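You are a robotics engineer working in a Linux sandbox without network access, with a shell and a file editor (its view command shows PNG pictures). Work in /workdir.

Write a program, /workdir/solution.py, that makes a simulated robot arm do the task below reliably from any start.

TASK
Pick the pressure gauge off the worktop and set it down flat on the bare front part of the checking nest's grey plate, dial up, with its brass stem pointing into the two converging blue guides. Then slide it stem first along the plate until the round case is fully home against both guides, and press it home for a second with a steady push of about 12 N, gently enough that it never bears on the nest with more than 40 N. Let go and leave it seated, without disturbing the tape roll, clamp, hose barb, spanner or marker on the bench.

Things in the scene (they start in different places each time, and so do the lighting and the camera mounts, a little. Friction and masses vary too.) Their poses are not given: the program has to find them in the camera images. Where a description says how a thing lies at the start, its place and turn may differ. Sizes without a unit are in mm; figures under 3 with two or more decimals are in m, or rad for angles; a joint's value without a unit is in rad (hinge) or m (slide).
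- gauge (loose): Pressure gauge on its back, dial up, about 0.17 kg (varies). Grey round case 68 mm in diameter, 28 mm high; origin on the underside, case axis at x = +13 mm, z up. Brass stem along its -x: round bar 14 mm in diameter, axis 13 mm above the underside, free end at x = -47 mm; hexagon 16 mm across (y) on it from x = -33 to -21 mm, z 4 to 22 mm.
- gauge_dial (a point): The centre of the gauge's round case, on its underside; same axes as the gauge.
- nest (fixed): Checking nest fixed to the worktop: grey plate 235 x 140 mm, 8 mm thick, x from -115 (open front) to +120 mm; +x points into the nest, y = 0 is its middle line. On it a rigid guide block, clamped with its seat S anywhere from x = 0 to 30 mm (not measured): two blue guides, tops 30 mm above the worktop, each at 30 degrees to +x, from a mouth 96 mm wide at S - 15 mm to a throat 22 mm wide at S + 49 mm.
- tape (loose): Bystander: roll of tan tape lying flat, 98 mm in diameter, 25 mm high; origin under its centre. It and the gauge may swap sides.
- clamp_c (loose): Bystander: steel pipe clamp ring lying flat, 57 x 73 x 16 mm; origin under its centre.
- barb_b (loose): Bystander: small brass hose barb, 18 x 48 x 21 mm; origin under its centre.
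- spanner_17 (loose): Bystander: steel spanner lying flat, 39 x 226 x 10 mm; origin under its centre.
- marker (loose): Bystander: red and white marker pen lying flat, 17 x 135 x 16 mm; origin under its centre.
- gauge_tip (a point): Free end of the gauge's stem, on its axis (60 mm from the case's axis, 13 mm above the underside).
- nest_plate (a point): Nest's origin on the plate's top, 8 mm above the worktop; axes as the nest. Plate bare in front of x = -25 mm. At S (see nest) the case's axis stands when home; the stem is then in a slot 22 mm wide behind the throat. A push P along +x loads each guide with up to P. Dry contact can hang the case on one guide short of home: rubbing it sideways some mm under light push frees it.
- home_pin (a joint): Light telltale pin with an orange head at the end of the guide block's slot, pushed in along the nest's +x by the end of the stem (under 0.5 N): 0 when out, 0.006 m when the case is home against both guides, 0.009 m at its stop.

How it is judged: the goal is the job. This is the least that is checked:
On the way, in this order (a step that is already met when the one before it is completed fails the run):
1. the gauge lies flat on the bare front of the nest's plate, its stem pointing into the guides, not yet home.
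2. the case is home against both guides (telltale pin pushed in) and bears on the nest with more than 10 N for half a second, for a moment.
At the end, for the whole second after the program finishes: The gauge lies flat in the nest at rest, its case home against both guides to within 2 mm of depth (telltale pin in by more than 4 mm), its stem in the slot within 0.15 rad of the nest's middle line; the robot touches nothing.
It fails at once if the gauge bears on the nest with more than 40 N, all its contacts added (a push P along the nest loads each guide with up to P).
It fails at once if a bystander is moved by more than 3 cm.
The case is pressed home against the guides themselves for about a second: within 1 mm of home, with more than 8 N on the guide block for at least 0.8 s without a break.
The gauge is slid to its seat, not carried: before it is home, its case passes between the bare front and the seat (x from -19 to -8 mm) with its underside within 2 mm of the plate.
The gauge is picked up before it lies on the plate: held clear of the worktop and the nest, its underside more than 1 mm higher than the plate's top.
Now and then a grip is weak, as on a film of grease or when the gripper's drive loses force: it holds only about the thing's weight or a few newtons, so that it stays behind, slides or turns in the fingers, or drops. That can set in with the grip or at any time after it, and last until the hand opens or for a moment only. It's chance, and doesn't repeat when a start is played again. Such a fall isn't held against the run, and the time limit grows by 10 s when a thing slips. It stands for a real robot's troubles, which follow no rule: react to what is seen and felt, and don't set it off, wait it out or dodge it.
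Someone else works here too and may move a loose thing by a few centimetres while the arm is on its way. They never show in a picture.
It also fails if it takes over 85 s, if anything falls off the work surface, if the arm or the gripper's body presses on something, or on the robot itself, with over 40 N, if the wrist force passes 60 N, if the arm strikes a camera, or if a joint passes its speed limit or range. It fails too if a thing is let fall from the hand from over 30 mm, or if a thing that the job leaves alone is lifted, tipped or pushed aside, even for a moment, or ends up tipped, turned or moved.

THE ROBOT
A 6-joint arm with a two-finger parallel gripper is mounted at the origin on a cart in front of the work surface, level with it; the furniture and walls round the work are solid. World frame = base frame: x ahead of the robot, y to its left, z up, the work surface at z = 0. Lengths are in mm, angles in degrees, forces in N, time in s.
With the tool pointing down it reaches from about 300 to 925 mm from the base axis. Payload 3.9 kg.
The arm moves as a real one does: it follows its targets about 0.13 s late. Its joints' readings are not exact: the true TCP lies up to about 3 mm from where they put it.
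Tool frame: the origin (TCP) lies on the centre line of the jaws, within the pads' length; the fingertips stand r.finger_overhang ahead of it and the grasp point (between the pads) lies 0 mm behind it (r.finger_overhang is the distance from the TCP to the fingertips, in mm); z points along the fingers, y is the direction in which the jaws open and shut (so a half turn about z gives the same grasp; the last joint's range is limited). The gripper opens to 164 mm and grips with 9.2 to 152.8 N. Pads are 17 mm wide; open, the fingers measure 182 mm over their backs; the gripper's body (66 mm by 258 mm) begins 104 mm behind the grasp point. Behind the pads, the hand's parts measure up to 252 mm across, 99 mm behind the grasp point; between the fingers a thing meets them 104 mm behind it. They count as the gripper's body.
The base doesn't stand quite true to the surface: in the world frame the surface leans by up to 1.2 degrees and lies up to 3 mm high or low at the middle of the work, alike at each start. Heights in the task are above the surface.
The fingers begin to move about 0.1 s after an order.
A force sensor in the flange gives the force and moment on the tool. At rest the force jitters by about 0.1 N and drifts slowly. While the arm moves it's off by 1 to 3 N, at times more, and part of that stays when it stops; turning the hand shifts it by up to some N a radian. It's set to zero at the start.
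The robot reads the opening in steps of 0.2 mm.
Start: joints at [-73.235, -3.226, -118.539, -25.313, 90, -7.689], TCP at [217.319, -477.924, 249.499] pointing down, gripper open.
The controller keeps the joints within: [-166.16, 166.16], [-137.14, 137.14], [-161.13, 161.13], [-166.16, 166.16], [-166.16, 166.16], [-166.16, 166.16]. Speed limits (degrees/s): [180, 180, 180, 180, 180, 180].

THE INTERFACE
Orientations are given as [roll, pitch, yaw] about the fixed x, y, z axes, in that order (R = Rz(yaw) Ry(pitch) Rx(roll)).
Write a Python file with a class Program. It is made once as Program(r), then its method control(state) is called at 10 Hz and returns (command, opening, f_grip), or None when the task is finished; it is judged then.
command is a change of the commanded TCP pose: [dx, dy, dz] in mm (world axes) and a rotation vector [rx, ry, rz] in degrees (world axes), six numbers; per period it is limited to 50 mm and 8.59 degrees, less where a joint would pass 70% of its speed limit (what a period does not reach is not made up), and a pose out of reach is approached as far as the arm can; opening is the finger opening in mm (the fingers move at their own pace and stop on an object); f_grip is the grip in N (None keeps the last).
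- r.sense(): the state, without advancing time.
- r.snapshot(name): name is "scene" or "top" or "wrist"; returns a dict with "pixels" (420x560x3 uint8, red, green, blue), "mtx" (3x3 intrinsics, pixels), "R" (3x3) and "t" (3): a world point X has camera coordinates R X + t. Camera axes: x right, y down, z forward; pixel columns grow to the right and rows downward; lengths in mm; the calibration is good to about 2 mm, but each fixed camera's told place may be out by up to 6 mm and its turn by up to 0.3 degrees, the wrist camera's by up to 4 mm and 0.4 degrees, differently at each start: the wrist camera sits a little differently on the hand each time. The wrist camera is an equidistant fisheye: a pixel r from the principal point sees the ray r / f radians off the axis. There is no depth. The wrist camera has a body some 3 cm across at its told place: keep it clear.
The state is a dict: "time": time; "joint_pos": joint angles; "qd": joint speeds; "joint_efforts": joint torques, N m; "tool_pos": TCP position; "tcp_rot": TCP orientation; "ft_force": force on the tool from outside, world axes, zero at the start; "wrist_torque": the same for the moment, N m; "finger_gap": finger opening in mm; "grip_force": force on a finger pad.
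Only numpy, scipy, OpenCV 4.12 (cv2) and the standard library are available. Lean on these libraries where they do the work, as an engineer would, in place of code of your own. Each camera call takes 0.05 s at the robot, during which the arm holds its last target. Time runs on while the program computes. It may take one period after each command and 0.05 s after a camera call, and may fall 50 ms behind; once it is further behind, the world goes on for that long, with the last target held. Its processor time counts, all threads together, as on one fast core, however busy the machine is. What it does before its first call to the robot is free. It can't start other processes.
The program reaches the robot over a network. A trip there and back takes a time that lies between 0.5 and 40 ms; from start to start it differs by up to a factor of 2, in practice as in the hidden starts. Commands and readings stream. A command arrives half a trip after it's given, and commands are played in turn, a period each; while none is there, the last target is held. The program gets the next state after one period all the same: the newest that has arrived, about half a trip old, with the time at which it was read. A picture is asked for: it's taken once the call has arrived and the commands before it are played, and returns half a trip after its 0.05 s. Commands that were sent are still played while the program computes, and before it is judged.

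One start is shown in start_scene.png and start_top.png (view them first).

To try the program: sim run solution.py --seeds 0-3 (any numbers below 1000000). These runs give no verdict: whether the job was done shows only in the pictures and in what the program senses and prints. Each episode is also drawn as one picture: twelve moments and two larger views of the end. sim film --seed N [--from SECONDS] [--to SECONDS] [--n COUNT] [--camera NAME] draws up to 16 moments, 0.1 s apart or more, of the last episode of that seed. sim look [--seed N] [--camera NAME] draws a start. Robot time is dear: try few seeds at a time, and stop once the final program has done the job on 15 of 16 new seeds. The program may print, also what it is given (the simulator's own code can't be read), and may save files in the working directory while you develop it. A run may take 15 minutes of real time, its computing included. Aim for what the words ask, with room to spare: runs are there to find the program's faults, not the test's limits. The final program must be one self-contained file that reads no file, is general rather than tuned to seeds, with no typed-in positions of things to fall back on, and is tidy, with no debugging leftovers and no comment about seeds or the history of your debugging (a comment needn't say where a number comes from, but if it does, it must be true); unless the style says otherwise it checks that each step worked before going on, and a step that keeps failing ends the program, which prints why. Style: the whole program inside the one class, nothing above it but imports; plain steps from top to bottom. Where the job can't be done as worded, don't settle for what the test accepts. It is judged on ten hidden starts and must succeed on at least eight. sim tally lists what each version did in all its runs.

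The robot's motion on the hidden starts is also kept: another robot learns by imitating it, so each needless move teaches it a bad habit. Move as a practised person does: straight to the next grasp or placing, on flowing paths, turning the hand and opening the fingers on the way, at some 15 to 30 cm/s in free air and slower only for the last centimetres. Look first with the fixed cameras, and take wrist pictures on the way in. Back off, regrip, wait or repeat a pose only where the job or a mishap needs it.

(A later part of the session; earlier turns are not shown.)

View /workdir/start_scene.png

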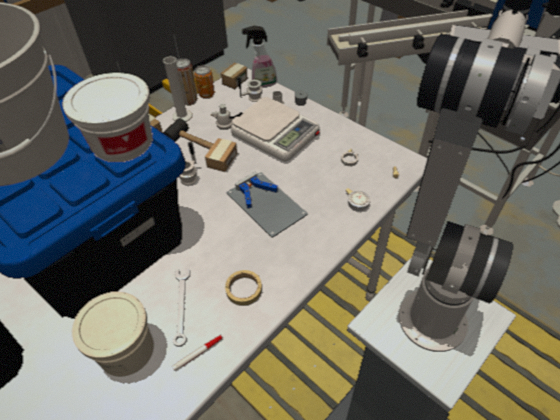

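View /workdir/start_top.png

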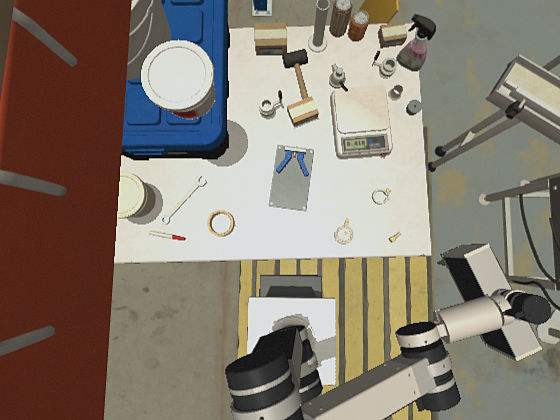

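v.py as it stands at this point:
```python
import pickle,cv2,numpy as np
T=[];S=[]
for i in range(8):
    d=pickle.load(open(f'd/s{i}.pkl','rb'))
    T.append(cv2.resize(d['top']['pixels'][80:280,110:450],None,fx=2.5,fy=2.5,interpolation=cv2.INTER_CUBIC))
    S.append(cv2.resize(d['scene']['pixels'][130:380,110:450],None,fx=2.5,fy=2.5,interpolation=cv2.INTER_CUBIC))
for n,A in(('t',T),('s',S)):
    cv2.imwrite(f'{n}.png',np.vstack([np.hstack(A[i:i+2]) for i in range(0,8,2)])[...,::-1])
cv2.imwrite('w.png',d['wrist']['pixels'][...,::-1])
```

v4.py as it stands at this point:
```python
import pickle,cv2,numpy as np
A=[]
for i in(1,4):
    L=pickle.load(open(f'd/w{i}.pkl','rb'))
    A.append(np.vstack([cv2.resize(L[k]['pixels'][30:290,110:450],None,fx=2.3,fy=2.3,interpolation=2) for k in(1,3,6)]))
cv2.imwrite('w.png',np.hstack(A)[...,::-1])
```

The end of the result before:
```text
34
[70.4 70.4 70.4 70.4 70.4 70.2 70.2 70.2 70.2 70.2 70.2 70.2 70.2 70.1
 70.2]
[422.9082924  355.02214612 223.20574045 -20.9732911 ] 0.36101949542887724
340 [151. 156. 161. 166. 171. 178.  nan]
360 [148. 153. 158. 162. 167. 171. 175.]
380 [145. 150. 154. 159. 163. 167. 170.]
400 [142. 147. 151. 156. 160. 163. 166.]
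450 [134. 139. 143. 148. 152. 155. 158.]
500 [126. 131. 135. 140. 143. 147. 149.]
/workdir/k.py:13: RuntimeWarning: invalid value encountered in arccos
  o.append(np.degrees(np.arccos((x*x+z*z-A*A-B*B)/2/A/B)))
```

```bash
cd /workdir; cat > solution.py <<'E'
import cv2
import numpy as np
from scipy import ndimage
from scipy.interpolate import BSpline
from scipy.optimize import least_squares, minimize
from scipy.spatial.transform import Rotation


class Program:
    """Lay the gauge on the nest's plate, slide it home and press it there.

    Fingers beside the case don't fit between the guides, so the gauge is carried by its
    case, set down, and then pushed from behind with both fingertips.

    Units are mm, degrees, N and s. A hand pose is [x, y, z, yaw, lean], where a positive
    lean puts the fingertips ahead of the wrist. The poses of the gauge and of its seat are
    [x, y, z, yaw]: the centre of the case's underside and the direction of the stem.
    """

    PERIOD = 0.1
    ACCELERATION = 700.0
    TRIES = 4

    CASE_RADIUS = 34.0
    DIAL_Z = 28.0
    DIAL_RING = 24.55       # radius of the dark circle printed on the dial
    STEM_Z = 13.0
    STEM_MIDDLE = 47.0      # from the case's axis
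    PLATE_Z = 8.0
    GUIDE_Z = 22.0          # above the plate
    GUIDE_MIDDLE = 32.0     # centroid of the blue guides, ahead of the seat
    SCREWS = np.array([[x, side * y] for x, y in ((5.0, 44.5), (32.8, 28.45), (58.9, 24.05))
                       for side in (-1, 1)])    # screw heads on the guides, from the seat
    SET_DOWN_X = -62.0      # on the bare front, in the nest's frame

    HOLD_Z = 22.0           # TCP above the gauge's underside
    OPEN_GAP = 96.0
    PUSH_GAP = 28.0
    PUSH_START = 52.0       # TCP behind the case's axis, fingers just clear of it
    GRIP = 40.0
    LIGHT_GRIP = 12.0
    PRESS = 12.0

    class Failed(Exception):
        """A step can't be completed."""

    def __init__(self, r):
        self.r = r
        self.state = None
        self.target = None      # commanded hand pose
        self.speed = 0.0
        self.opening = self.OPEN_GAP
        self.grip = self.GRIP
        self.tcp_in_camera = None
        self.gauge = None
        self.seat = None
        self.run_in = None      # from the set-down place to the seat
        self.steps = self.job()

    def control(self, state):
        self.state = state
        try:
            return next(self.steps, None)
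        except self.Failed as reason:
            print(f"Stopped: {reason}")
            return None

    # ------------------------------------------------------------------ the job

    def job(self):
        self.survey()
        for _ in range(self.TRIES):
            yield from self.reach_gauge()
            if ((yield from self.grasp()) and (yield from self.carry())
                    and (yield from self.get_behind()) and (yield from self.slide())):
                break
            yield from self.find_gauge_again()
        else:
            raise self.Failed("the gauge could not be laid in line with the guides")
        for _ in range(self.TRIES):
            if (yield from self.press()):
                break
            yield from self.rub()
        else:
            yield from self.withdraw()
            raise self.Failed("the case does not go home")
        yield from self.withdraw()
        if not self.is_home():
            raise self.Failed("the gauge did not stay seated")
        print("The gauge is seated.")

    def survey(self):
        """Find the nest and the gauge with the fixed cameras."""
        _, pitch, yaw = self.state["tcp_rot"]
        self.target = np.r_[self.state["tool_pos"], yaw, -pitch]
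        wrist = self.r.snapshot("wrist")
        self.tcp_in_camera = wrist["R"] @ self.state["tool_pos"] + wrist["t"]
        views = [self.r.snapshot("top"), self.r.snapshot("scene")]
        nest = self.spot_nest(views[0]) or self.spot_nest(views[1])
        if nest is None:
            raise self.Failed("the fixed cameras don't show the nest")
        self.seat, self.run_in = nest
        self.gauge = self.spot_gauge(views)

    def reach_gauge(self):
        """Swing over the gauge and come down round its case, correcting from the wrist camera."""
        above = self.raised(self.grasp_pose(), 105)
        way = [above]
        if np.linalg.norm((above - self.target)[:2]) > 120:
            middle = (self.target + self.raised(above, 60)) / 2
            middle[:2] *= max(1.0, 430 / np.linalg.norm(middle[:2]))    # round the arm's base
            way = [middle, self.raised(above, 50), above]
        yield from self.move(way, 300, end_speed=120)
        for _ in range(2 * self.TRIES):
            gauge = self.see_gauge(self.look(), self.gauge, 100)
            if gauge is None:
                yield from self.find_gauge_again()
                continue
            self.gauge = gauge
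            grasp = self.grasp_pose()
            error = self.target - grasp
            if error[2] < 70 and np.linalg.norm(error[:2]) < 6 and abs(error[3]) < 8:
                yield from self.move([self.raised(grasp, 25), grasp], 120)
                return
            straight_down = np.linalg.norm(error[:2]) < 25 and error[2] > 70
            yield from self.move([self.raised(grasp, 48)], 170, end_speed=80 * straight_down)
        raise self.Failed("the hand could not be brought over the gauge")

    def grasp(self):
        """Close on the case. True if the fingers stop at its width."""
        self.opening, self.grip = 2 * self.CASE_RADIUS - 20, self.GRIP
        for _ in range(12):
            gap = self.state["finger_gap"]
            yield self.step(self.target)
            stopped = abs(self.state["finger_gap"] - gap) < 0.5
            if self.holds() and (stopped or self.state["grip_force"] > self.GRIP / 2):
                return True
        print("The fingers missed the case.")
        return False

    def carry(self):
        """Carry the gauge low to the plate's bare front and set it down. False if it is lost."""
        start, in_hand = self.target, self.relative(self.target, self.gauge)
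        over = self.raised(self.set_down_pose(in_hand), 24)
        up = np.r_[start[:2], max(start[2] + 20, over[2] + 4), start[3:]]
        bend = (over - up) * min(0.4, 35 / max(np.linalg.norm((over - up)[:2]), 1))
        yield from self.move([up, up + bend, over], 250, end_speed=30, until=self.lost)
        self.gauge = self.absolute(self.hand(), in_hand)
        if self.lost():
            print("The gauge slipped out of the fingers.")
            return False

        view = self.look()
        seat = self.see_seat(view)
        gauge = self.see_gauge(view, self.gauge, 25)
        margin = 22.0           # how far above the plate to begin feeling for it
        if seat is not None:
            self.seat = seat
        if seat is not None and gauge is not None:
            in_hand, margin = self.relative(view["hand"], gauge), 2.5
        place = self.set_down_pose(in_hand)
        weight = self.state["ft_force"][2]
        yield from self.move([self.raised(place, max(margin, 12)), self.raised(place, margin)], 90,
                             until=lambda: self.state["ft_force"][2] - weight > 6)
        # Held lightly, the gauge slides in the fingers rather than bear hard on the plate.
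        self.grip = self.LIGHT_GRIP
        landed = yield from self.move([self.raised(place, -6)], 8,
                                      until=lambda: self.state["ft_force"][2] - weight > 3)
        self.gauge = self.absolute(self.hand(), in_hand)
        if self.lost() or not landed:
            print("The gauge did not come down on the plate in the fingers.")
            return False
        return True

    def get_behind(self):
        """Let go and bring the fingertips together behind the case. True if it lies in line."""
        yield from self.release(2 * self.CASE_RADIUS + 12)
        line = np.r_[self.gauge[:2], self.target[2], self.seat[3]]
        behind = self.absolute(line, [-self.PUSH_START, 0, 0, 0])
        behind = np.r_[behind, self.lean_at(behind)]
        behind[2] = min(behind[2], self.seat[2] + self.HOLD_Z + 1)
        for command, _, grip in self.move([behind], 150):
            past_axis = max(0.0, -self.relative(line, self.target)[0] - 14)
            chord = 2 * np.sqrt(max(0.0, (self.CASE_RADIUS + 6) ** 2 - past_axis ** 2))
            self.opening = max(self.PUSH_GAP, chord)
            yield command, self.opening, grip
        return self.in_line(self.look())

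    def slide(self):
        """Push the gauge along the plate to just short of home. False if it gets out of line."""
        rest = self.state["ft_force"]

        def blocked():
            return self.load(rest)[0] > 6

        x, y = self.relative(self.seat, self.gauge)[:2]
        if not (yield from self.move([self.shifted(self.target, -x - 28, -y)], 80,
                                     end_speed=40, until=blocked)):
            view = self.look()
            if not self.in_line(view):
                return False
            x, y = self.relative(self.seat, self.gauge)[:2]
            pictured = np.r_[view["hand"][:2], self.target[2:]]
            yield from self.move([self.shifted(pictured, -x - 12, -y),
                                  self.shifted(pictured, -x - 2, -y)], 50, until=blocked)
        self.rest = rest
        return True

    def press(self):
        """Feel the case onto both guides and hold the push. True if it was home meanwhile."""
        steady = 0
        for _ in range(100):
            push, side = self.load(self.rest)
            steady = steady + 1 if abs(push - self.PRESS) < 2 else 0
            if steady > 11:
                return self.is_home()
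            yield self.comply(self.PRESS - push, side)
        return False

    def rub(self):
        """Free a case that hangs on one guide: rub it sideways under a light push."""
        print("The case is short of home: rubbing it sideways.")
        for sideways in np.repeat([0, 5, -5, -5, 5], 6):
            push, side = self.load(self.rest)
            yield self.comply(4 - push, side + sideways)

    def withdraw(self):
        back = self.shifted(self.target, -12, 0)
        yield from self.move([back, self.raised(self.shifted(back, -10, 0), 55)], 180)

    def release(self, gap):
        """Open the fingers, taking the load off the hand as they go."""
        self.opening, self.grip = gap, self.GRIP
        rest = np.r_[self.target[:2], self.state["tool_pos"][2], self.target[3:]]
        for _ in range(10):
            yield self.step(rest)
            if self.state["finger_gap"] > 2 * self.CASE_RADIUS + 2:
                return
        raise self.Failed("the fingers don't open")

    def find_gauge_again(self):
        """After a mishap, open the hand, rise and look where the gauge lies now."""
        self.opening = self.OPEN_GAP
        yield from self.release(self.OPEN_GAP)
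        self.gauge[2] = self.seat[2] - self.PLATE_Z / 2
        above = self.raised(self.grasp_pose(), 105)
        yield from self.move([np.r_[self.target[:2], above[2], self.target[3:]], above], 200)
        gauge = self.see_gauge(self.look(), self.gauge, 170)
        if gauge is None:
            gauge = self.spot_gauge([self.r.snapshot("top"), self.r.snapshot("scene")])
        self.gauge = gauge

    # ------------------------------------------------------------------ checks

    def holds(self):
        return abs(self.state["finger_gap"] - 2 * self.CASE_RADIUS) < 4

    def lost(self):
        return not self.holds()

    def load(self, rest):
        """The hand's push along the nest and the sideways force on it."""
        force = self.turned(self.state["ft_force"] - rest, -self.seat[3])
        return -force[0], force[1]

    def measure(self, view):
        """The gauge's pose relative to its seat, both seen in one picture, or None."""
        seat = self.see_seat(view)
        if seat is None:
            return None
        self.seat = seat
        ahead = np.r_[self.absolute(view["hand"], [45, 0, 0, 0])[:2], seat[2]]
        gauge = self.see_gauge(view, ahead, 40, height_known=True)
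        if gauge is None:
            return None
        self.gauge = gauge
        return self.relative(seat, gauge)

    def in_line(self, view):
        offset = self.measure(view)
        if offset is None or abs(offset[1]) > 6 or abs(offset[3]) > 8:
            print("The gauge is not seen in line with the guides.")
            return False
        return True

    def is_home(self):
        view = self.look()
        offset = self.measure(view)
        return offset is not None and offset[0] > -2 and abs(offset[3]) < 7 and self.see_pin(view) > 0

    # ------------------------------------------------------------------ poses and motion

    @staticmethod
    def turned(vector, yaw):
        return Rotation.from_euler("z", yaw, degrees=True).apply(vector)

    def absolute(self, frame, pose):
        return np.r_[frame[:3] + self.turned(pose[:3], frame[3]), frame[3] + pose[3]]

    def relative(self, frame, pose):
        return np.r_[self.turned(pose[:3] - frame[:3], -frame[3]),
                     (pose[3] - frame[3] + 180) % 360 - 180]

    @staticmethod
    def raised(pose, height):
        return pose + [0, 0, height, 0, 0]

    def shifted(self, pose, along, across):
        """A hand pose moved in the nest's axes."""
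        return pose + np.r_[self.turned([along, across, 0], self.seat[3]), 0, 0]

    def hand(self):
        return np.r_[self.state["tool_pos"], self.state["tcp_rot"][2]]

    @staticmethod
    def lean_at(point):
        """Wrist outward near the base, to spare the elbow; far out, back from the clutter."""
        return np.clip((np.linalg.norm(point[:2]) - 410) / 6, -15, 12)

    def grasp_pose(self):
        """Jaws across the case, camera over the stem, at a lean that also suits the set-down."""
        front = self.absolute(self.seat, [-self.run_in, 0, 0, 0])
        lean = min(0.0, self.lean_at(self.gauge), self.lean_at(front))
        return np.r_[self.absolute(self.gauge, [1, 0, self.HOLD_Z, 0]), lean]

    def set_down_pose(self, in_hand):
        front = self.absolute(self.seat, [-self.run_in, 0, 0, -in_hand[3]])
        return np.r_[self.absolute(front, np.r_[-in_hand[:3], 0]), self.target[4]]

    def step(self, pose):
        """The command that takes the hand's target to the pose."""
        old, new = (Rotation.from_euler("xyz", [180, -p[4], p[3]], degrees=True)
                    for p in (self.target, pose))
        command = np.r_[pose[:3] - self.target[:3], (new * old.inv()).as_rotvec(degrees=True)]
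        self.target = pose
        return command, self.opening, self.grip

    def move(self, way, speed, end_speed=0.0, until=None):
        """Follow the poses with their corners rounded. True if `until` cut the move short."""
        points = np.array([self.target, *way])
        degree = min(2, len(way))
        knots = np.r_[[0] * degree, np.linspace(0, 1, len(points) - degree + 1), [1] * degree]
        curve, u = BSpline(knots, points, degree), np.linspace(0, 1, 200)
        pieces = np.diff(curve(u), axis=0) * [1, 1, 1, 4, 4]    # a degree counts as 4 mm
        length = np.r_[0, np.cumsum(np.linalg.norm(pieces, axis=1) + 1e-6)]
        pace = np.sqrt(np.minimum(self.speed ** 2 + 2 * self.ACCELERATION * length,
                                  end_speed ** 2 + 2 * self.ACCELERATION * (length[-1] - length)))
        pace = np.minimum(pace, speed)
        times = np.r_[0, np.cumsum(2 * np.diff(length) / (pace[1:] + pace[:-1]))]
        self.speed = 0.0
        for t in np.linspace(0, times[-1], int(np.ceil(times[-1] / self.PERIOD)) + 1)[1:]:
            if until is not None and until():
                return True
            yield self.step(curve(np.interp(t, times, u)))
        self.speed = pace[-1]
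        return False

    def comply(self, along, across):
        """One small step in the nest's axes towards the wanted change of force."""
        return self.step(self.shifted(self.target, np.clip(0.015 * along, -0.5, 0.3),
                                      np.clip(0.02 * across, -0.3, 0.3)))

    # ------------------------------------------------------------------ camera geometry

    def look(self):
        """A wrist picture, with the hand's pose at the moment it was taken."""
        view = dict(self.r.snapshot("wrist"), fisheye=True)
        jaw_axis = view["R"][0]
        view["hand"] = np.r_[view["R"].T @ (self.tcp_in_camera - view["t"]),
                             np.degrees(np.arctan2(jaw_axis[0], -jaw_axis[1]))]
        return view

    @staticmethod
    def sample(view, x, y, z):
        """The colours seen at a 2-D array of world points at height z."""
        points = np.dstack([x, y, np.full_like(x, z)]).astype(np.float32)
        right, down, depth = cv2.split(cv2.transform(points, np.c_[view["R"], view["t"]]))
        if view.get("fisheye"):
            off_axis = np.hypot(right, down) + 1e-6
            scale = np.arctan2(off_axis, depth) / off_axis
        else:
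            scale = 1 / depth
        k = view["mtx"].astype(np.float32)
        return cv2.remap(view["pixels"].astype(np.float32), k[0, 0] * right * scale + k[0, 2],
                         k[1, 1] * down * scale + k[1, 2], cv2.INTER_LINEAR)

    def plan(self, view, centre, z, half, cell):
        """A square plan view at height z, rows along x, and the place of its first cell."""
        corner = np.asarray(centre[:2], float) - half
        x, y = np.mgrid[0:2 * half:cell, 0:2 * half:cell]
        return self.sample(view, corner[0] + x, corner[1] + y, z), corner

    def polar(self, view, centre, z, angles, radii):
        """The colours round a centre, one row for each angle (in radians)."""
        return self.sample(view, centre[0] + np.outer(np.cos(angles), radii),
                           centre[1] + np.outer(np.sin(angles), radii), z)

    @staticmethod
    def on_ray(view, point, z=None, scale=None):
        """A point moved along its line of sight: to height z, or as its apparent scale tells."""
        eye = -view["R"].T @ view["t"]
        ray = point - eye
        return eye + (ray / scale if z is None else ray * (z - eye[2]) / ray[2])

    @staticmethod
    def blueness(rgb):
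        return (rgb[..., 2] - rgb[..., 0]) / (rgb[..., 2] + rgb[..., 0] + 20)

    @staticmethod
    def yellowness(rgb):
        return (rgb[..., 1] - rgb[..., 2]) / (rgb[..., 1] + rgb[..., 2] + 20)

    @staticmethod
    def redness(rgb):
        return (rgb[..., 0] - rgb[..., 1]) / (rgb[..., 0] + rgb[..., 1] + 20)

    @staticmethod
    def dark_lines(rgb, size):
        """Contrast of dark lines thinner than the size, alike in light and in shadow."""
        return cv2.morphologyEx(np.log(rgb[..., 0] + 30), cv2.MORPH_BLACKHAT, np.ones(size))

    @staticmethod
    def blobs(mask, corner, cell, least, most):
        """The cells' places for each patch of a plan view's mask with an area in the range."""
        _, labels, stats, _ = cv2.connectedComponentsWithStats(mask.astype(np.uint8))
        return [corner + cell * (np.argwhere(labels[top:top + h, left:left + w] == i) + [top, left])
                for i, (left, top, w, h, area) in enumerate(stats)
                if i > 0 and least < area * cell ** 2 < most]

    # ------------------------------------------------------------------ fixed cameras

    def reach_plan(self, view, z):
        """A plan view, 2 mm to the cell, of what the arm can reach ahead of it."""
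        rgb, corner = self.plan(view, [750, 0], z, 560, 2.0)
        return rgb[:350], corner

    def spot_nest(self, view):
        """The seat's pose and its distance from the set-down place, or None."""
        rgb, corner = self.reach_plan(view, self.PLATE_Z + self.GUIDE_Z)
        blue = ndimage.binary_fill_holes(self.blueness(rgb) > 0.2)
        patches = self.blobs(blue, corner, 2.0, 700, 5000)
        groups = patches + [np.vstack([a, b]) for i, a in enumerate(patches) for b in patches[:i]]
        rim = np.array([[x, side * 70, 0, side] for x in range(-105, 111, 8) for side in (-1, 1)]
                       + [[x, y, np.sign(x), 0] for x in (-115, 120) for y in range(-60, 61, 6)])
        across = np.array([-5.0, -3, -1, 1, 3, 5])
        band = rim[:, None, :2] + rim[:, None, 2:] * across[:, None]

        def plate_step(pose):
            """How much lighter it is inside the plate's outline than outside."""
            points = band @ self.turned(np.eye(3), pose[2])[:2, :2] + pose[:2]
            grey = self.sample(view, points[..., 0], points[..., 1], self.PLATE_Z).mean(axis=2)
            return -np.mean(grey * np.sign(across))

        found = []
        for points in groups:
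            middle = points.mean(axis=0)
            spread, axes = np.linalg.eigh(np.cov(points.T))
            if not (18 < np.sqrt(spread[0]) < 32 and 29 < np.sqrt(spread[1]) < 44):
                continue
            along, aside = ((points - middle) @ axes).T
            inward = axes[:, 0] * -np.sign(np.mean(along * np.abs(aside)))
            yaw = np.degrees(np.arctan2(inward[1], inward[0]))
            start = min((np.r_[middle - inward * (self.GUIDE_MIDDLE + s), yaw]
                         for s in range(0, 31, 5)), key=plate_step)
            fit = minimize(plate_step, start, method="Nelder-Mead", options=dict(
                initial_simplex=start + 3 * np.eye(4, 3), xatol=0.1, fatol=0.1))
            plate = np.r_[fit.x[:2], self.PLATE_Z, fit.x[2]]
            seat_x = np.clip(self.relative(plate, np.r_[middle, 0, 0])[0] - self.GUIDE_MIDDLE, 0, 30)
            found.append((fit.fun, self.absolute(plate, [seat_x, 0, 0, 0]), seat_x - self.SET_DOWN_X))
        return min(found, key=lambda item: item[0])[1:] if found else None

    def spot_gauge(self, views):
        """The likeliest gauge pose, favouring places on which the cameras agree."""
        found = [item for view in views for item in self.gauge_candidates(view)]
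        support = [sum(score for score, other in found if np.linalg.norm((other - pose)[:2]) < 30)
                   for _, pose in found]
        if not found or max(support) <= 0:
            raise self.Failed("the fixed cameras don't show the gauge lying dial up")
        return found[np.argmax(support)][1]

    def gauge_candidates(self, view):
        """(score, pose) for each brass patch: is there a dial with a red needle next to it?"""
        rgb, corner = self.reach_plan(view, self.DIAL_Z)
        lab = cv2.cvtColor(rgb.astype(np.uint8), cv2.COLOR_RGB2LAB)
        tint = lab.astype(np.float32) - cv2.medianBlur(lab, 41)
        red = cv2.GaussianBlur(tint[..., 1], (0, 0), 1)
        lines = self.dark_lines(rgb, (7, 7))
        yaws = np.arange(-180, 180, 5.0)
        units = np.c_[np.cos(np.radians(yaws)), np.sin(np.radians(yaws))]

        def round_about(image, centres, radii):
            points = centres[:, None, None] + units[::3, None] * np.array(radii)[:, None]
            return ndimage.map_coordinates(image, np.moveaxis((points - corner) / 2, -1, 0), order=1)

        found = []
        for patch in self.blobs(tint[..., 2] > 12, corner, 2.0, 150, 1000):
            stem = self.on_ray(view, np.r_[patch.mean(axis=0), self.DIAL_Z], z=self.STEM_Z)
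            centres = stem[:2] - self.STEM_MIDDLE * units
            rim = np.percentile(round_about(lines, centres, [22, 25, 28]).max(axis=2), 25, axis=1)
            face = round_about(red, centres, [3, 7, 11, 15])
            needle = np.clip(face.max(axis=(1, 2)) - np.median(face, axis=(1, 2)) - 1, 0, 4)
            pale = np.percentile(round_about(rgb[..., 2], centres, [6, 12, 17]), 20, axis=(1, 2))
            light = pale > 0.8 * np.percentile(round_about(rgb[..., 2], centres, [45]), 75, axis=(1, 2))
            scores = np.minimum(rim, 0.1 + 0.1 * rim) * needle * light * pale / 255
            best = np.argmax(scores)
            found.append((scores[best], np.r_[centres[best], 0, yaws[best]]))
        return found

    # ------------------------------------------------------------------ wrist camera

    def see_gauge(self, view, near, within, height_known=False):
        """The gauge's pose from the ring on its dial and its brass stem, or None."""
        z = near[2] + self.DIAL_Z
        rgb, corner = self.plan(view, near, z, within + 30, 1.0)
        radius = np.hypot(*np.mgrid[-30:31, -30:31])
        ring, face = np.abs(radius - self.DIAL_RING) < 1.5, np.abs(radius - 15) < 3
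        match = cv2.filter2D(np.minimum(self.dark_lines(rgb, (5, 5)), 0.2), -1,
                             ring / ring.sum() - face / face.sum())
        circle = np.r_[corner + np.unravel_index(np.argmax(match), match.shape), self.DIAL_RING]

        angles = np.radians(np.arange(0, 360, 2.0))
        units = np.c_[np.cos(angles), np.sin(angles)]
        for width in (4.0, 2.5):
            radii = circle[2] + np.arange(-width, width, 0.05)
            shade = np.log(self.polar(view, circle, z, angles, radii)[..., 0] + 30)
            valley = ndimage.gaussian_filter1d(shade, 24) - ndimage.gaussian_filter1d(shade, 10)
            points = (circle[:2] + units * radii[valley.argmax(axis=1), None])[valley.max(axis=1) > 0.015]
            if len(points) < 70:
                return None
            fit = least_squares(lambda c: np.linalg.norm(points - c[:2], axis=1) - c[2], circle,
                                loss="cauchy", f_scale=0.25)
            circle = fit.x
        scale = circle[2] / self.DIAL_RING
        if np.sum(np.abs(fit.fun) < 0.5) < 80 or abs(scale - 1) > 0.12:
            return None
        dial = self.on_ray(view, np.r_[circle[:2], z], scale=1.0 if height_known else scale)
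        base = dial - [0, 0, self.DIAL_Z]

        yaws = np.arange(-180, 180, 0.5)
        brass = self.yellowness(self.polar(view, base, base[2] + self.STEM_Z, np.radians(yaws),
                                           np.arange(42.0, 57.0)))
        brass -= np.median(brass)
        profile = ndimage.uniform_filter1d(np.percentile(brass, 20, axis=1), 25, mode="wrap")
        peak = np.argmax(profile)
        if profile[peak] < 0.03:
            return None
        steps = np.arange(-32, 33)
        weight = np.clip(brass.take(peak + steps, axis=0, mode="wrap") / profile[peak] - 0.35, 0, 0.3)
        return np.r_[base, yaws[peak] + 0.5 * np.average(steps, weights=weight.sum(axis=1))]

    def see_seat(self, view):
        """The seat's pose from the grey screw heads on the blue guides, or None."""
        middle = self.absolute(self.seat, [self.GUIDE_MIDDLE, 0, self.GUIDE_Z, 0])
        rgb, corner = self.plan(view, middle, middle[2], 80, 0.5)
        blueness = self.blueness(rgb)
        if not np.any(blueness > 0.2):
            return None
        blue = blueness > 0.5 * np.median(blueness[blueness > 0.2])
        heads = self.blobs(~blue, corner, 0.5, 25, 75)
        if len(heads) < 4:
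            return None
        heads = np.array([head.mean(axis=0) for head in heads])
        shifts = heads[:, None] - self.SCREWS @ self.turned(np.eye(3), self.seat[3])[:2, :2]
        pairs = max((np.argwhere(np.linalg.norm(shifts - shift, axis=2) < 8)
                     for shift in shifts.reshape(-1, 2)), key=len)
        if len(pairs) < 4:
            return None
        fit, inliers = cv2.estimateAffinePartial2D(self.SCREWS[pairs[:, 1]], heads[pairs[:, 0]],
                                                   ransacReprojThreshold=1.5)
        if fit is None or inliers.sum() < 4:
            return None
        top = self.on_ray(view, np.r_[fit[:, 2], middle[2]], scale=np.linalg.norm(fit[:, 0]))
        return np.r_[top - [0, 0, self.GUIDE_Z], np.degrees(np.arctan2(fit[1, 0], fit[0, 0]))]

    def see_pin(self, view):
        """How far ahead of the seat the far face of the telltale's orange head is."""
        along = np.arange(48, 74, 0.1)
        strip = np.dstack(np.meshgrid(along, np.arange(-3.0, 3.5, 0.5)))
        points = strip @ self.turned(np.eye(3), self.seat[3])[:2, :2] + self.seat[:2]
        rgb = self.sample(view, points[..., 0], points[..., 1], self.seat[2] + self.STEM_Z + 4)
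        orange = (rgb[..., 0] - rgb[..., 1]).mean(axis=0)
        return along[np.flatnonzero(orange >= (orange.max() + orange[-20:].mean()) / 2)[-1]]
E
cat > t1.py <<'E'
import pickle,numpy as np,time,cv2
from solution import Program
np.set_printoptions(precision=2,suppress=True,linewidth=170)
p=Program(None);T=[]
for i in range(32):
    d=pickle.load(open(f'd/s{i}.pkl','rb'));V=[d['top'],d['scene']]
    t=time.process_time();n=p.spot_nest(V[0]);g=p.spot_gauge(V);t=time.process_time()-t
    n2=p.spot_nest(V[1])
    o=[]
    for v in V:
        c=p.gauge_candidates(v);o+=[max([s for s,q in c if np.linalg.norm((q-g)[:2])<30]+[0]),max([s for s,q in c if np.linalg.norm((q-g)[:2])>=30]+[0])]
    print(i,n[0].round(),round(n[1]),None if n2 is None else (n2[0]-n[0]).round(),g.round(),round(np.hypot(*g[:2])),np.array(o),round(t,2))
    T.append(p.plan(V[0],g,28,100,1.)[0][::-1,::-1])
    if i in(1,4):
        p.seat=n[0]
        for k,c in enumerate(pickle.load(open(f'd/w{i}.pkl','rb'))):
            c['fisheye']=1;t=time.process_time()
            print('   ',p.see_gauge(c,g if k<4 else c['st']['tool_pos']-[0,0,22],100),time.process_time()-t)
            if k>4: p.seat=p.see_seat(c);print('  seat',p.seat,p.see_pin(c))
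cv2.imwrite('t.png',np.vstack([np.hstack(T[i:i+8]) for i in range(0,32,8)])[...,::-1])
E
python3 t1.py
```

View /workdir/t.png

```text
0 [573.  -8.   8. -11.] 86 [-17.   5.   0.   0.] [501. 224.   0. -15.] 549 [0.23 0.02 0.12 0.02] 0.36
1 [644.  91.   8.  10.] 70 [-1.  2.  0.  1.] [ 399. -314.    0.    0.] 507 [0.21 0.01 0.08 0.06] 0.24
    [ 403.26 -316.16    6.07   -0.28] 0.028976134000000098
    [ 403.2  -316.5     6.23   -0.33] 0.025983640000000197
    [ 403.11 -316.64    6.23   -0.43] 0.02546589800000021
    [ 403.45 -304.95    6.1    -0.67] 0.025238062000000117
    [ 403.32 -304.81   41.8    -0.65] 0.024239557000000023
    [574.75  79.9   42.05   9.8 ] 0.023964308000000045
  seat [652.94  87.45   7.91  10.13] 56.100000000000115
    [574.92  80.07  24.27   9.83] 0.02443205199999987
  seat [653.01  87.3    7.83  10.17] 55.90000000000011
2 [513.  71.   8. -10.] 79 [-15.  15.   0.   0.] [ 493. -323.    0.  -45.] 590 [0.12 0.11 0.02 0.07] 0.23
3 [613.  25.   8.   2.] 64 [-1.  9.  0.  0.] [348. 258.   0.  25.] 433 [0.32 0.07 0.25 0.07] 0.23
4 [640. 109.   8. -10.] 80 [0. 6. 0. 1.] [ 799.  447.    0. -110.] 915 [0.22 0.14 0.   0.08] 0.22
    None 0.0182957039999998
    None 0.016018295000000293
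    None 0.015994303999999904
    None 0.015868137999999643
    [382.68 185.72  31.52  29.59] 0.027548099000000104
    [567.42 118.01  31.79  -0.45] 0.025771845000000404
  seat [653.81 109.56   3.84  -9.62] 55.90000000000011
    [567.61 117.86  13.94  -0.45] 0.025492911999999812
  seat [653.81 109.47   3.78  -9.62] 55.80000000000011
5 [564. 106.   8.  -5.] 63 [1. 6. 0. 1.] [864. 415.   0.  95.] 959 [0.   0.03 0.11 0.06] 0.2
6 [508. -51.   8.   9.] 67 [3. 7. 0. 0.] [464. 315.   0.  10.] 561 [0.08 0.05 0.13 0.14] 0.2
7 [594.  48.   8.  -6.] 71 [-12.   7.   0.   0.] [ 419. -156.    0.   40.] 448 [0.23 0.08 0.11 0.02] 0.16
8 [616.  -7.   8.   6.] 87 [7. 3. 0. 0.] [818. 455.   0. 105.] 936 [0.09 0.04 0.   0.05] 0.25
9 [531.  97.   8.   6.] 84 [-15.   7.   0.   0.] [856. 418.   0.  90.] 953 [0.   0.07 0.13 0.12] 0.24
10 [529. -85.   8.  -8.] 77 [-2.  4.  0.  0.] [422. 214.   0.  -5.] 473 [0.22 0.04 0.13 0.02] 0.23
11 [578. -19.   8. -11.] 66 [-2.  5.  0.  1.] [431. 288.   0.  40.] 519 [0.2  0.11 0.17 0.05] 0.19
12 [638. -15.   8.  -7.] 73 [ 10.   6.   0. -33.] [ 380. -196.    0.   40.] 427 [0.2  0.15 0.12 0.09] 0.18
13 [556. -56.   8.  -5.] 65 [-11.   1.   0.   0.] [574. 150.   0.  15.] 593 [0.28 0.03 0.16 0.1 ] 0.21
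14 [569.  61.   8.   8.] 80 [0. 5. 0. 0.] [ 545. -158.    0.   15.] 567 [0.29 0.02 0.09 0.07] 0.19
15 [538.   7.   8. -10.] 79 [-11.   2.   0.  -0.] [418. 200.   0.  -5.] 463 [0.08 0.06 0.07 0.11] 0.2
16 [491.  47.   8.  -3.] 80 [-3. 16.  0.  0.] [806. 435.   0. -85.] 916 [0.12 0.08 0.   0.11] 0.19
17 [589.   7.   8.  -3.] 71 [3. 7. 0. 1.] [ 394. -304.    0.   15.] 498 [0.16 0.06 0.07 0.03] 0.19
18 [613. 100.   8. -10.] 90 [-8. -0.  0.  0.] [ 425. -325.    0.    5.] 535 [0.18 0.05 0.07 0.06] 0.23
19 [616.  69.   8. -10.] 71 [-15.   1.   0.   0.] [447. -99.   0. -10.] 458 [0.19 0.17 0.1  0.06] 0.22
20 [512.   6.   8.   2.] 73 [-3.  3.  0.  0.] [ 453. -199.    0.   30.] 495 [0.17 0.04 0.06 0.07] 0.18
21 [605.  34.   8.  -9.] 75 [ 1. -3.  0.  0.] [487. 223.   0.  20.] 536 [0.18 0.06 0.13 0.09] 0.22
22 [628.  56.   8.   3.] 75 [-14.  13.   0.   1.] [ 801.  447.    0. -110.] 917 [0.18 0.07 0.   0.12] 0.23
23 [602. -50.   8.  -9.] 80 [-11.   9.   0.   0.] [ 457. -191.    0.   40.] 495 [0.19 0.02 0.09 0.03] 0.23
24 [502. -64.   8.   0.] 78 [ 0. -1.  0.  0.] [800. 480.   0. 100.] 933 [0.13 0.03 0.   0.11] 0.24
25 [493. -42.   8.  -3.] 67 [-13.   3.   0.  -0.] [463. 162.   0. -65.] 491 [0.2  0.01 0.12 0.05] 0.26
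26 [620.  23.   8.   5.] 85 [-5. 14.  0.  1.] [ 391. -262.    0.  -10.] 471 [0.23 0.01 0.09 0.11] 0.29
27 [505.  66.   8.  -4.] 89 [-9. 14.  0. -0.] [ 556. -124.    0.  -30.] 570 [0.17 0.12 0.05 0.1 ] 0.24
28 [553. -30.   8. -10.] 63 [-10.   6.   0.   0.] [361. 373.   0.  35.] 519 [0.25 0.11 0.25 0.02] 0.25
29 [523.  24.   8.  -5.] 65 [ 5. -5.  0.  0.] [415. 180.   0. -60.] 452 [0.25 0.04 0.12 0.08] 0.23
30 [502. -29.   8.   2.] 85 [ 3.  7.  0. -0.] [544. 167.   0. -25.] 569 [0.19 0.04 0.19 0.1 ] 0.26
31 [511. -50.   8.  -0.] 85 [-5. -1.  0. -1.] [ 512. -203.    0.   50.] 551 [0.1  0.02 0.08 0.05] 0.19
[ WARN:0@14.072] global loadsave.cpp:1063 imwrite_ Unsupported depth image for selected encoder is fallbacked to CV_8U.
```

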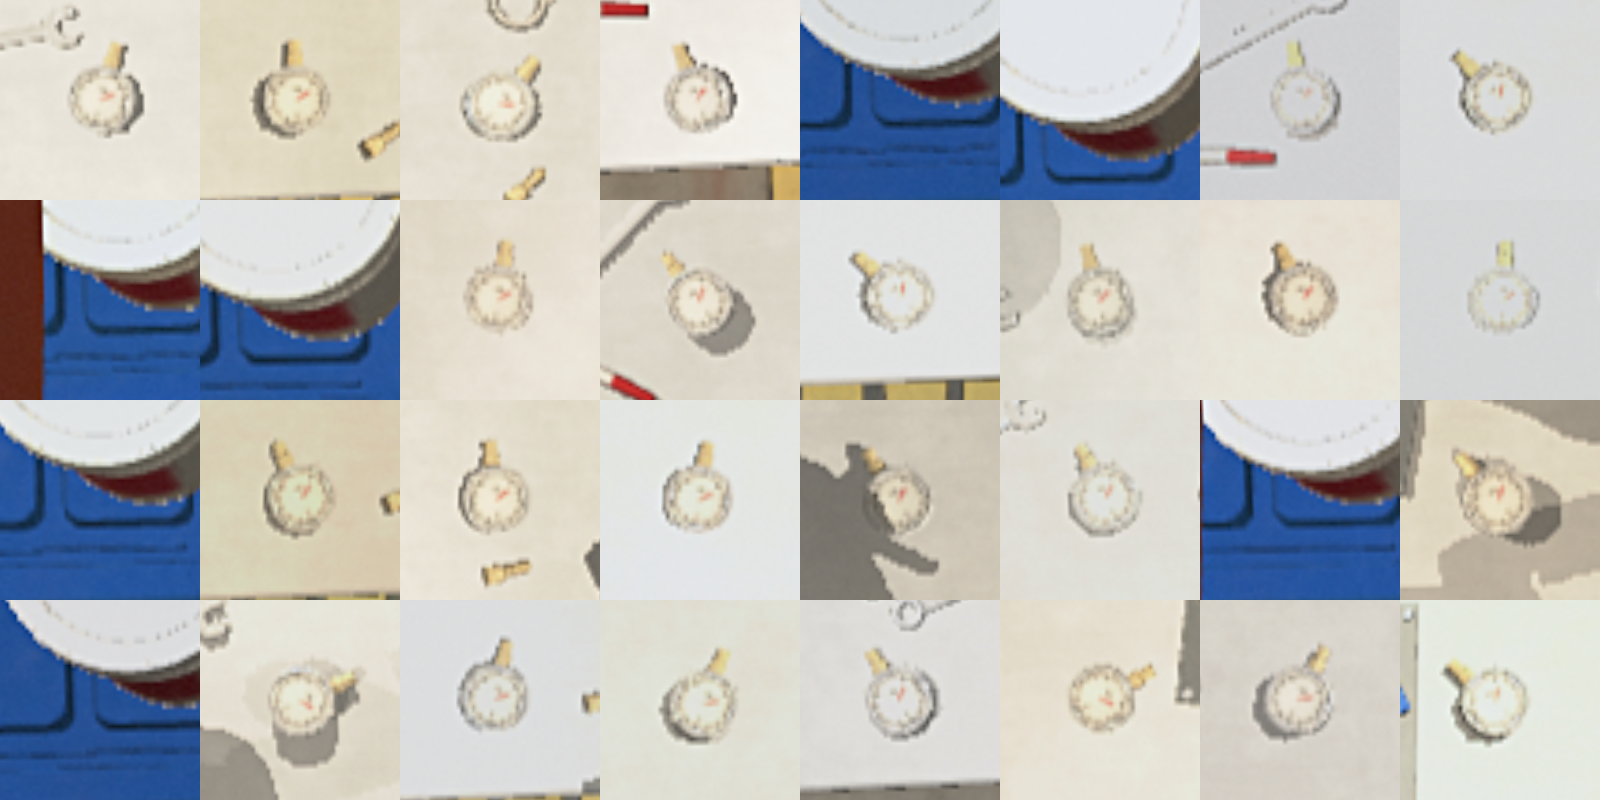

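```bash
cd /workdir; python3 - <<'E'
s=open('solution.py').read()
a=s.index('        found = [item for view in views');b=s.index('    def gauge_candidates')
s=s[:a]+'''        found = [self.gauge_candidates(view) for view in views]

        def support(pose):
            return sum(np.sqrt(max((score for score, other in candidates
                                    if np.linalg.norm((other - pose)[:2]) < 30), default=0))
                       for candidates in found)

        best = max((pose for candidates in found for _, pose in candidates), key=support, default=None)
        if best is None:
            raise self.Failed("the fixed cameras don't show the gauge lying dial up")
        return best

'''+s[b:]
a=s.index('            pale = np.perc');b=s.index('        return found\n')
s=s[:a]+'''            colour = np.percentile(round_about(chroma, centres, [20, 30, 40]), 75, axis=(1, 2))
            pale = np.median(round_about(lab[..., 0], centres, [6, 12, 17]), axis=(1, 2)) / 255
            scores = np.minimum(rim, 0.06 + 0.1 * rim) * needle * pale * np.clip(2 - colour / 6, 0, 1)
            best = np.argmax(scores)
            if scores[best] > 0.01:
                found.append((scores[best], np.r_[centres[best], 0, yaws[best]]))
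'''+s[b:]
s=s.replace("        lines = self.dark_lines(rgb, (7, 7))\n","        chroma = np.hypot(tint[..., 1], tint[..., 2])\n        lines = self.dark_lines(rgb, (7, 7))\n")
s=s.replace('''        if not (yield from self.move([self.shifted(self.target, -x - 28, -y)], 80,
                                     end_speed=40, until=blocked)):
''','''        mouth = self.shifted(self.target, -x - 22, -y)
        mouth[4] = self.lean_at(self.shifted(mouth, 35, 0))
        if not (yield from self.move([mouth], 90, end_speed=40, until=blocked)):
            rest = self.state["ft_force"]
''')
open('solution.py','w').write(s)
E
python3 t1.py 2>&1 | grep -v '^ '
cat > dbg_tail.py <<'E'

import pickle,sys
np.set_printoptions(precision=2,suppress=True,linewidth=170)
Base=Program
class Program(Base):
    def __init__(s,r):
        super().__init__(r); s.LOG=[]; s.V=[]; s.last=None
    def control(s,st):
        try: o=super().control(st)
        except Exception:
            import traceback; print(traceback.format_exc()); o=None
        g=s.steps;n=[]
        while g is not None and g.gi_frame: n.append(g.gi_code.co_name); g=g.gi_yieldfrom
        n=n[1] if len(n)>1 else '-'
        if n!=s.last: print('%.1f'%st['time'],n); s.last=n
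        s.LOG.append((n,st,s.target.copy(),s.opening,s.seat))
        if o is None or len(s.LOG)%50==0:
            pickle.dump((s.LOG,s.V),open('d/r_%d.pkl'%s.key,'wb'))
        if o is None: print('KEY',s.key,'j3',min(l[1]['joint_pos'][2] for l in s.LOG))
        return o
    def spot_nest(s,v):
        s.key=int(abs(v['t'][0])*1000); return super().spot_nest(v)
    def look(s):
        v=super().look(); v['time']=s.state['time']; v['seat']=s.seat; v['gauge']=s.gauge; s.V.append(v); return v
    def see_gauge(s,v,*a,**k):
        g=super().see_gauge(v,*a,**k)
        if not k: print('   gauge',g,'hand-rel',None if g is None else s.relative(v['hand'],g))
        return g
    def measure(s,v):
        o=super().measure(v); g=Base.see_gauge(s,v,s.gauge,20)
        print('   off',o,'dz',None if g is None else round(g[2]-s.seat[2],1),'seat',s.seat,'hand',s.relative(s.seat,v['hand']),'pin %.1f'%s.see_pin(v)); return o
E
cat > go.sh <<'E'
cat solution.py dbg_tail.py $2 > dev.py
sim run dev.py --seeds $1 | tee out.txt | grep -v 'drawn, pic'
awk '/^seed [0-9]+:/{s=$2+0} /KEY/{system("mv d/r_"$2".pkl d/run"s".pkl")}' out.txt
E
cat > lg.py <<'E'
import pickle,sys,numpy as np
from solution import Program
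np.set_printoptions(precision=2,suppress=True,linewidth=170,floatmode='fixed')
p=Program(None);L,V=pickle.load(open(f'd/run{sys.argv[1]}.pkl','rb'));S=L[-1][4]
for n,st,t,o,_ in L:
    if float(sys.argv[2])<=st['time']<=float(sys.argv[3]): print('%.2f'%st['time'],n[:5],p.relative(S,t)[:3],p.relative(S,np.r_[st['tool_pos'],0])[:3],'F',p.turned(st['ft_force'],-S[3]),'%.1f %.1f'%(st['finger_gap'],st['grip_force']))
E
bash go.sh 0,16
```

```text
[ WARN:0@11.239] global loadsave.cpp:1063 imwrite_ Unsupported depth image for selected encoder is fallbacked to CV_8U.
0 [573.  -8.   8. -11.] 86 [-17.   5.   0.   0.] [501. 224.   0. -15.] 549 [0.25 0.02 0.15 0.03] 0.26
1 [644.  91.   8.  10.] 70 [-1.  2.  0.  1.] [ 399. -314.    0.    0.] 507 [0.24 0.1  0.11 0.02] 0.22
2 [513.  71.   8. -10.] 79 [-15.  15.   0.   0.] [ 493. -323.    0.  -45.] 590 [0.15 0.04 0.02 0.03] 0.17
3 [613.  25.   8.   2.] 64 [-1.  9.  0.  0.] [348. 258.   0.  25.] 433 [0.26 0.05 0.24 0.04] 0.19
4 [640. 109.   8. -10.] 80 [0. 6. 0. 1.] [373. 189.   0.  25.] 418 [0.14 0.12 0.09 0.03] 0.19
5 [564. 106.   8.  -5.] 63 [1. 6. 0. 1.] [ 686. -260.    0.    5.] 734 [0.1  0.12 0.05 0.05] 0.22
6 [508. -51.   8.   9.] 67 [3. 7. 0. 0.] [464. 315.   0.  10.] 561 [0.09 0.03 0.13 0.06] 0.21
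7 [594.  48.   8.  -6.] 71 [-12.   7.   0.   0.] [ 419. -156.    0.   40.] 448 [0.19 0.05 0.12 0.02] 0.15
8 [616.  -7.   8.   6.] 87 [7. 3. 0. 0.] [ 715. -205.    0.  135.] 744 [0.15 0.09 0.   0.03] 0.23
9 [531.  97.   8.   6.] 84 [-15.   7.   0.   0.] [ 716. -200.    0.  -85.] 744 [0.17 0.1  0.   0.04] 0.18
10 [529. -85.   8.  -8.] 77 [-2.  4.  0.  0.] [422. 214.   0.  -5.] 473 [0.24 0.05 0.16 0.02] 0.17
11 [578. -19.   8. -11.] 66 [-2.  5.  0.  1.] [431. 288.   0.  40.] 519 [0.24 0.03 0.21 0.02] 0.21
12 [638. -15.   8.  -7.] 73 [ 10.   6.   0. -33.] [ 382. -199.    0.   45.] 431 [0.18 0.05 0.14 0.02] 0.18
13 [556. -56.   8.  -5.] 65 [-11.   1.   0.   0.] [574. 150.   0.  15.] 593 [0.25 0.04 0.2  0.03] 0.17
14 [569.  61.   8.   8.] 80 [0. 5. 0. 0.] [ 545. -158.    0.   15.] 567 [0.25 0.05 0.11 0.03] 0.16
15 [538.   7.   8. -10.] 79 [-11.   2.   0.  -0.] [418. 200.   0.  -5.] 463 [0.08 0.07 0.06 0.05] 0.16
16 [491.  47.   8.  -3.] 80 [-3. 16.  0.  0.] [ 425. -210.    0.  -35.] 474 [0.04 0.08 0.04 0.03] 0.16
17 [589.   7.   8.  -3.] 71 [3. 7. 0. 1.] [ 394. -304.    0.   15.] 498 [0.21 0.02 0.1  0.03] 0.16
18 [613. 100.   8. -10.] 90 [-8. -0.  0.  0.] [ 425. -325.    0.    5.] 535 [0.22 0.07 0.09 0.03] 0.18
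19 [616.  69.   8. -10.] 71 [-15.   1.   0.   0.] [ 447. -103.    0.   -5.] 458 [0.15 0.15 0.13 0.03] 0.21
20 [512.   6.   8.   2.] 73 [-3.  3.  0.  0.] [ 451. -196.    0.   25.] 492 [0.21 0.03 0.07 0.03] 0.19
21 [605.  34.   8.  -9.] 75 [ 1. -3.  0.  0.] [487. 223.   0.  20.] 536 [0.2  0.02 0.15 0.03] 0.17
22 [628.  56.   8.   3.] 75 [-14.  13.   0.   1.] [ 437. -157.    0.  -30.] 465 [0.05 0.07 0.02 0.05] 0.22
23 [602. -50.   8.  -9.] 80 [-11.   9.   0.   0.] [ 457. -191.    0.   40.] 495 [0.24 0.02 0.12 0.03] 0.18
24 [502. -64.   8.   0.] 78 [ 0. -1.  0.  0.] [521. 292.   0.  10.] 597 [0.03 0.08 0.08 0.05] 0.16
25 [493. -42.   8.  -3.] 67 [-13.   3.   0.  -0.] [463. 162.   0. -65.] 491 [0.23 0.05 0.15 0.03] 0.16
26 [620.  23.   8.   5.] 85 [-5. 14.  0.  1.] [ 392. -258.    0.  -15.] 469 [0.24 0.03 0.1  0.04] 0.16
27 [505.  66.   8.  -4.] 89 [-9. 14.  0. -0.] [ 556. -124.    0.  -30.] 570 [0.2  0.02 0.06 0.03] 0.16
28 [553. -30.   8. -10.] 63 [-10.   6.   0.   0.] [361. 373.   0.  35.] 519 [0.24 0.04 0.24 0.02] 0.17
29 [523.  24.   8.  -5.] 65 [ 5. -5.  0.  0.] [415. 180.   0. -60.] 452 [0.25 0.03 0.16 0.04] 0.17
30 [502. -29.   8.   2.] 85 [ 3.  7.  0. -0.] [544. 167.   0. -25.] 569 [0.22 0.02 0.23 0.03] 0.17
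31 [511. -50.   8.  -0.] 85 [-5. -1.  0. -1.] [ 512. -203.    0.   50.] 551 [0.11 0.2  0.09 0.02] 0.16
seed 0: ran (14.57 s, 0.14 s of it while the program computed)
  peaks (forces smoothed over 0.04 s; joint_speed as a share of its limit): {'wrist_N': 13.95, 'joint_speed': 0.26}
  printed:
    0.0 reach_gauge
       gauge [496.52 225.07  -2.18 -13.42] hand-rel [  -4.79   10.62 -147.73    2.23]
       gauge [496.42 224.42  -2.45 -13.6 ] hand-rel [ -2.44  -0.83 -87.21   0.3 ]
    4.5 grasp
    4.9 carry
       gauge [489.88  19.37  32.43 -11.73] hand-rel [ -0.93  -0.22 -22.    -0.21]
    7.4 get_behind
       off [-84.62  -0.04   0.    -0.22] dz -0.7 seat [573.51  -7.69   9.88 -11.11] hand [-130.18   -0.1    22.01   -0.01] pin 55.9
    8.2 slide
       off [-44.09  -0.49   0.    -0.45] dz -0.7 seat [573.28  -7.46   9.67 -11.14] hand [-81.99  -0.41  22.17  -0.04] pin 56.0
    10.1 press
       off [-1.9   0.09  0.   -0.1 ] dz -1.2 seat [573.19  -7.44   9.78 -11.09] hand [-38.93  -0.03  21.69  -0.08] pin 62.1
    12.5 withdraw
       off [-2.14  0.07  0.    0.08] dz -0.8 seat [573.41  -6.96   9.69 -11.13] hand [-57.2   -0.9   70.57  -0.07] pin 61.9
    Stopped: the gauge did not stay seated
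    13.2 -
    KEY 39658 j3 -153.42290601996555
seed 16: ran (13.85 s, 0.11 s of it while the program computed)
  peaks (forces smoothed over 0.04 s; joint_speed as a share of its limit): {'wrist_N': 14.51, 'joint_speed': 0.27}; upsets: ['gauge was moved 20 mm at 1.3 s']
  printed:
    0.0 reach_gauge
       gauge [ 448.28 -206.07    5.28  -36.07] hand-rel [  15.41   22.85 -141.93   -0.59]
       gauge [ 448.24 -206.05    5.08  -36.27] hand-rel [  2.84   4.37 -85.26  -0.55]
    3.1 grasp
    3.5 carry
       gauge [411.7   42.36  31.91  -4.61] hand-rel [ -1.33   1.11 -22.36   0.01]
    6.3 get_behind
       off [-78.31  -0.21   0.    -0.15] dz -0.5 seat [497.45  52.48  10.93  -3.74] hand [-126.78   -0.4    21.77   -0.04] pin 49.4
    7.2 slide
       off [-43.42   1.07   0.     2.63] dz -0.8 seat [496.96  52.82  10.14  -3.74] hand [-80.81   0.02  22.64  -0.03] pin 55.8
    9.2 press
       off [-1.8   0.14  0.    3.38] dz -1.3 seat [496.87  53.1   10.32  -3.8 ] hand [-38.44  -1.43  21.84   0.02] pin 62.2
    11.8 withdraw
       off [-2.28  0.13  0.    3.61] dz -0.8 seat [496.9   53.12  10.32  -3.76] hand [-57.02  -1.37  70.8   -0.04] pin 61.8
    Stopped: the gauge did not stay seated
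    12.4 -
    KEY 30386 j3 -158.65312694037263
2 run
```

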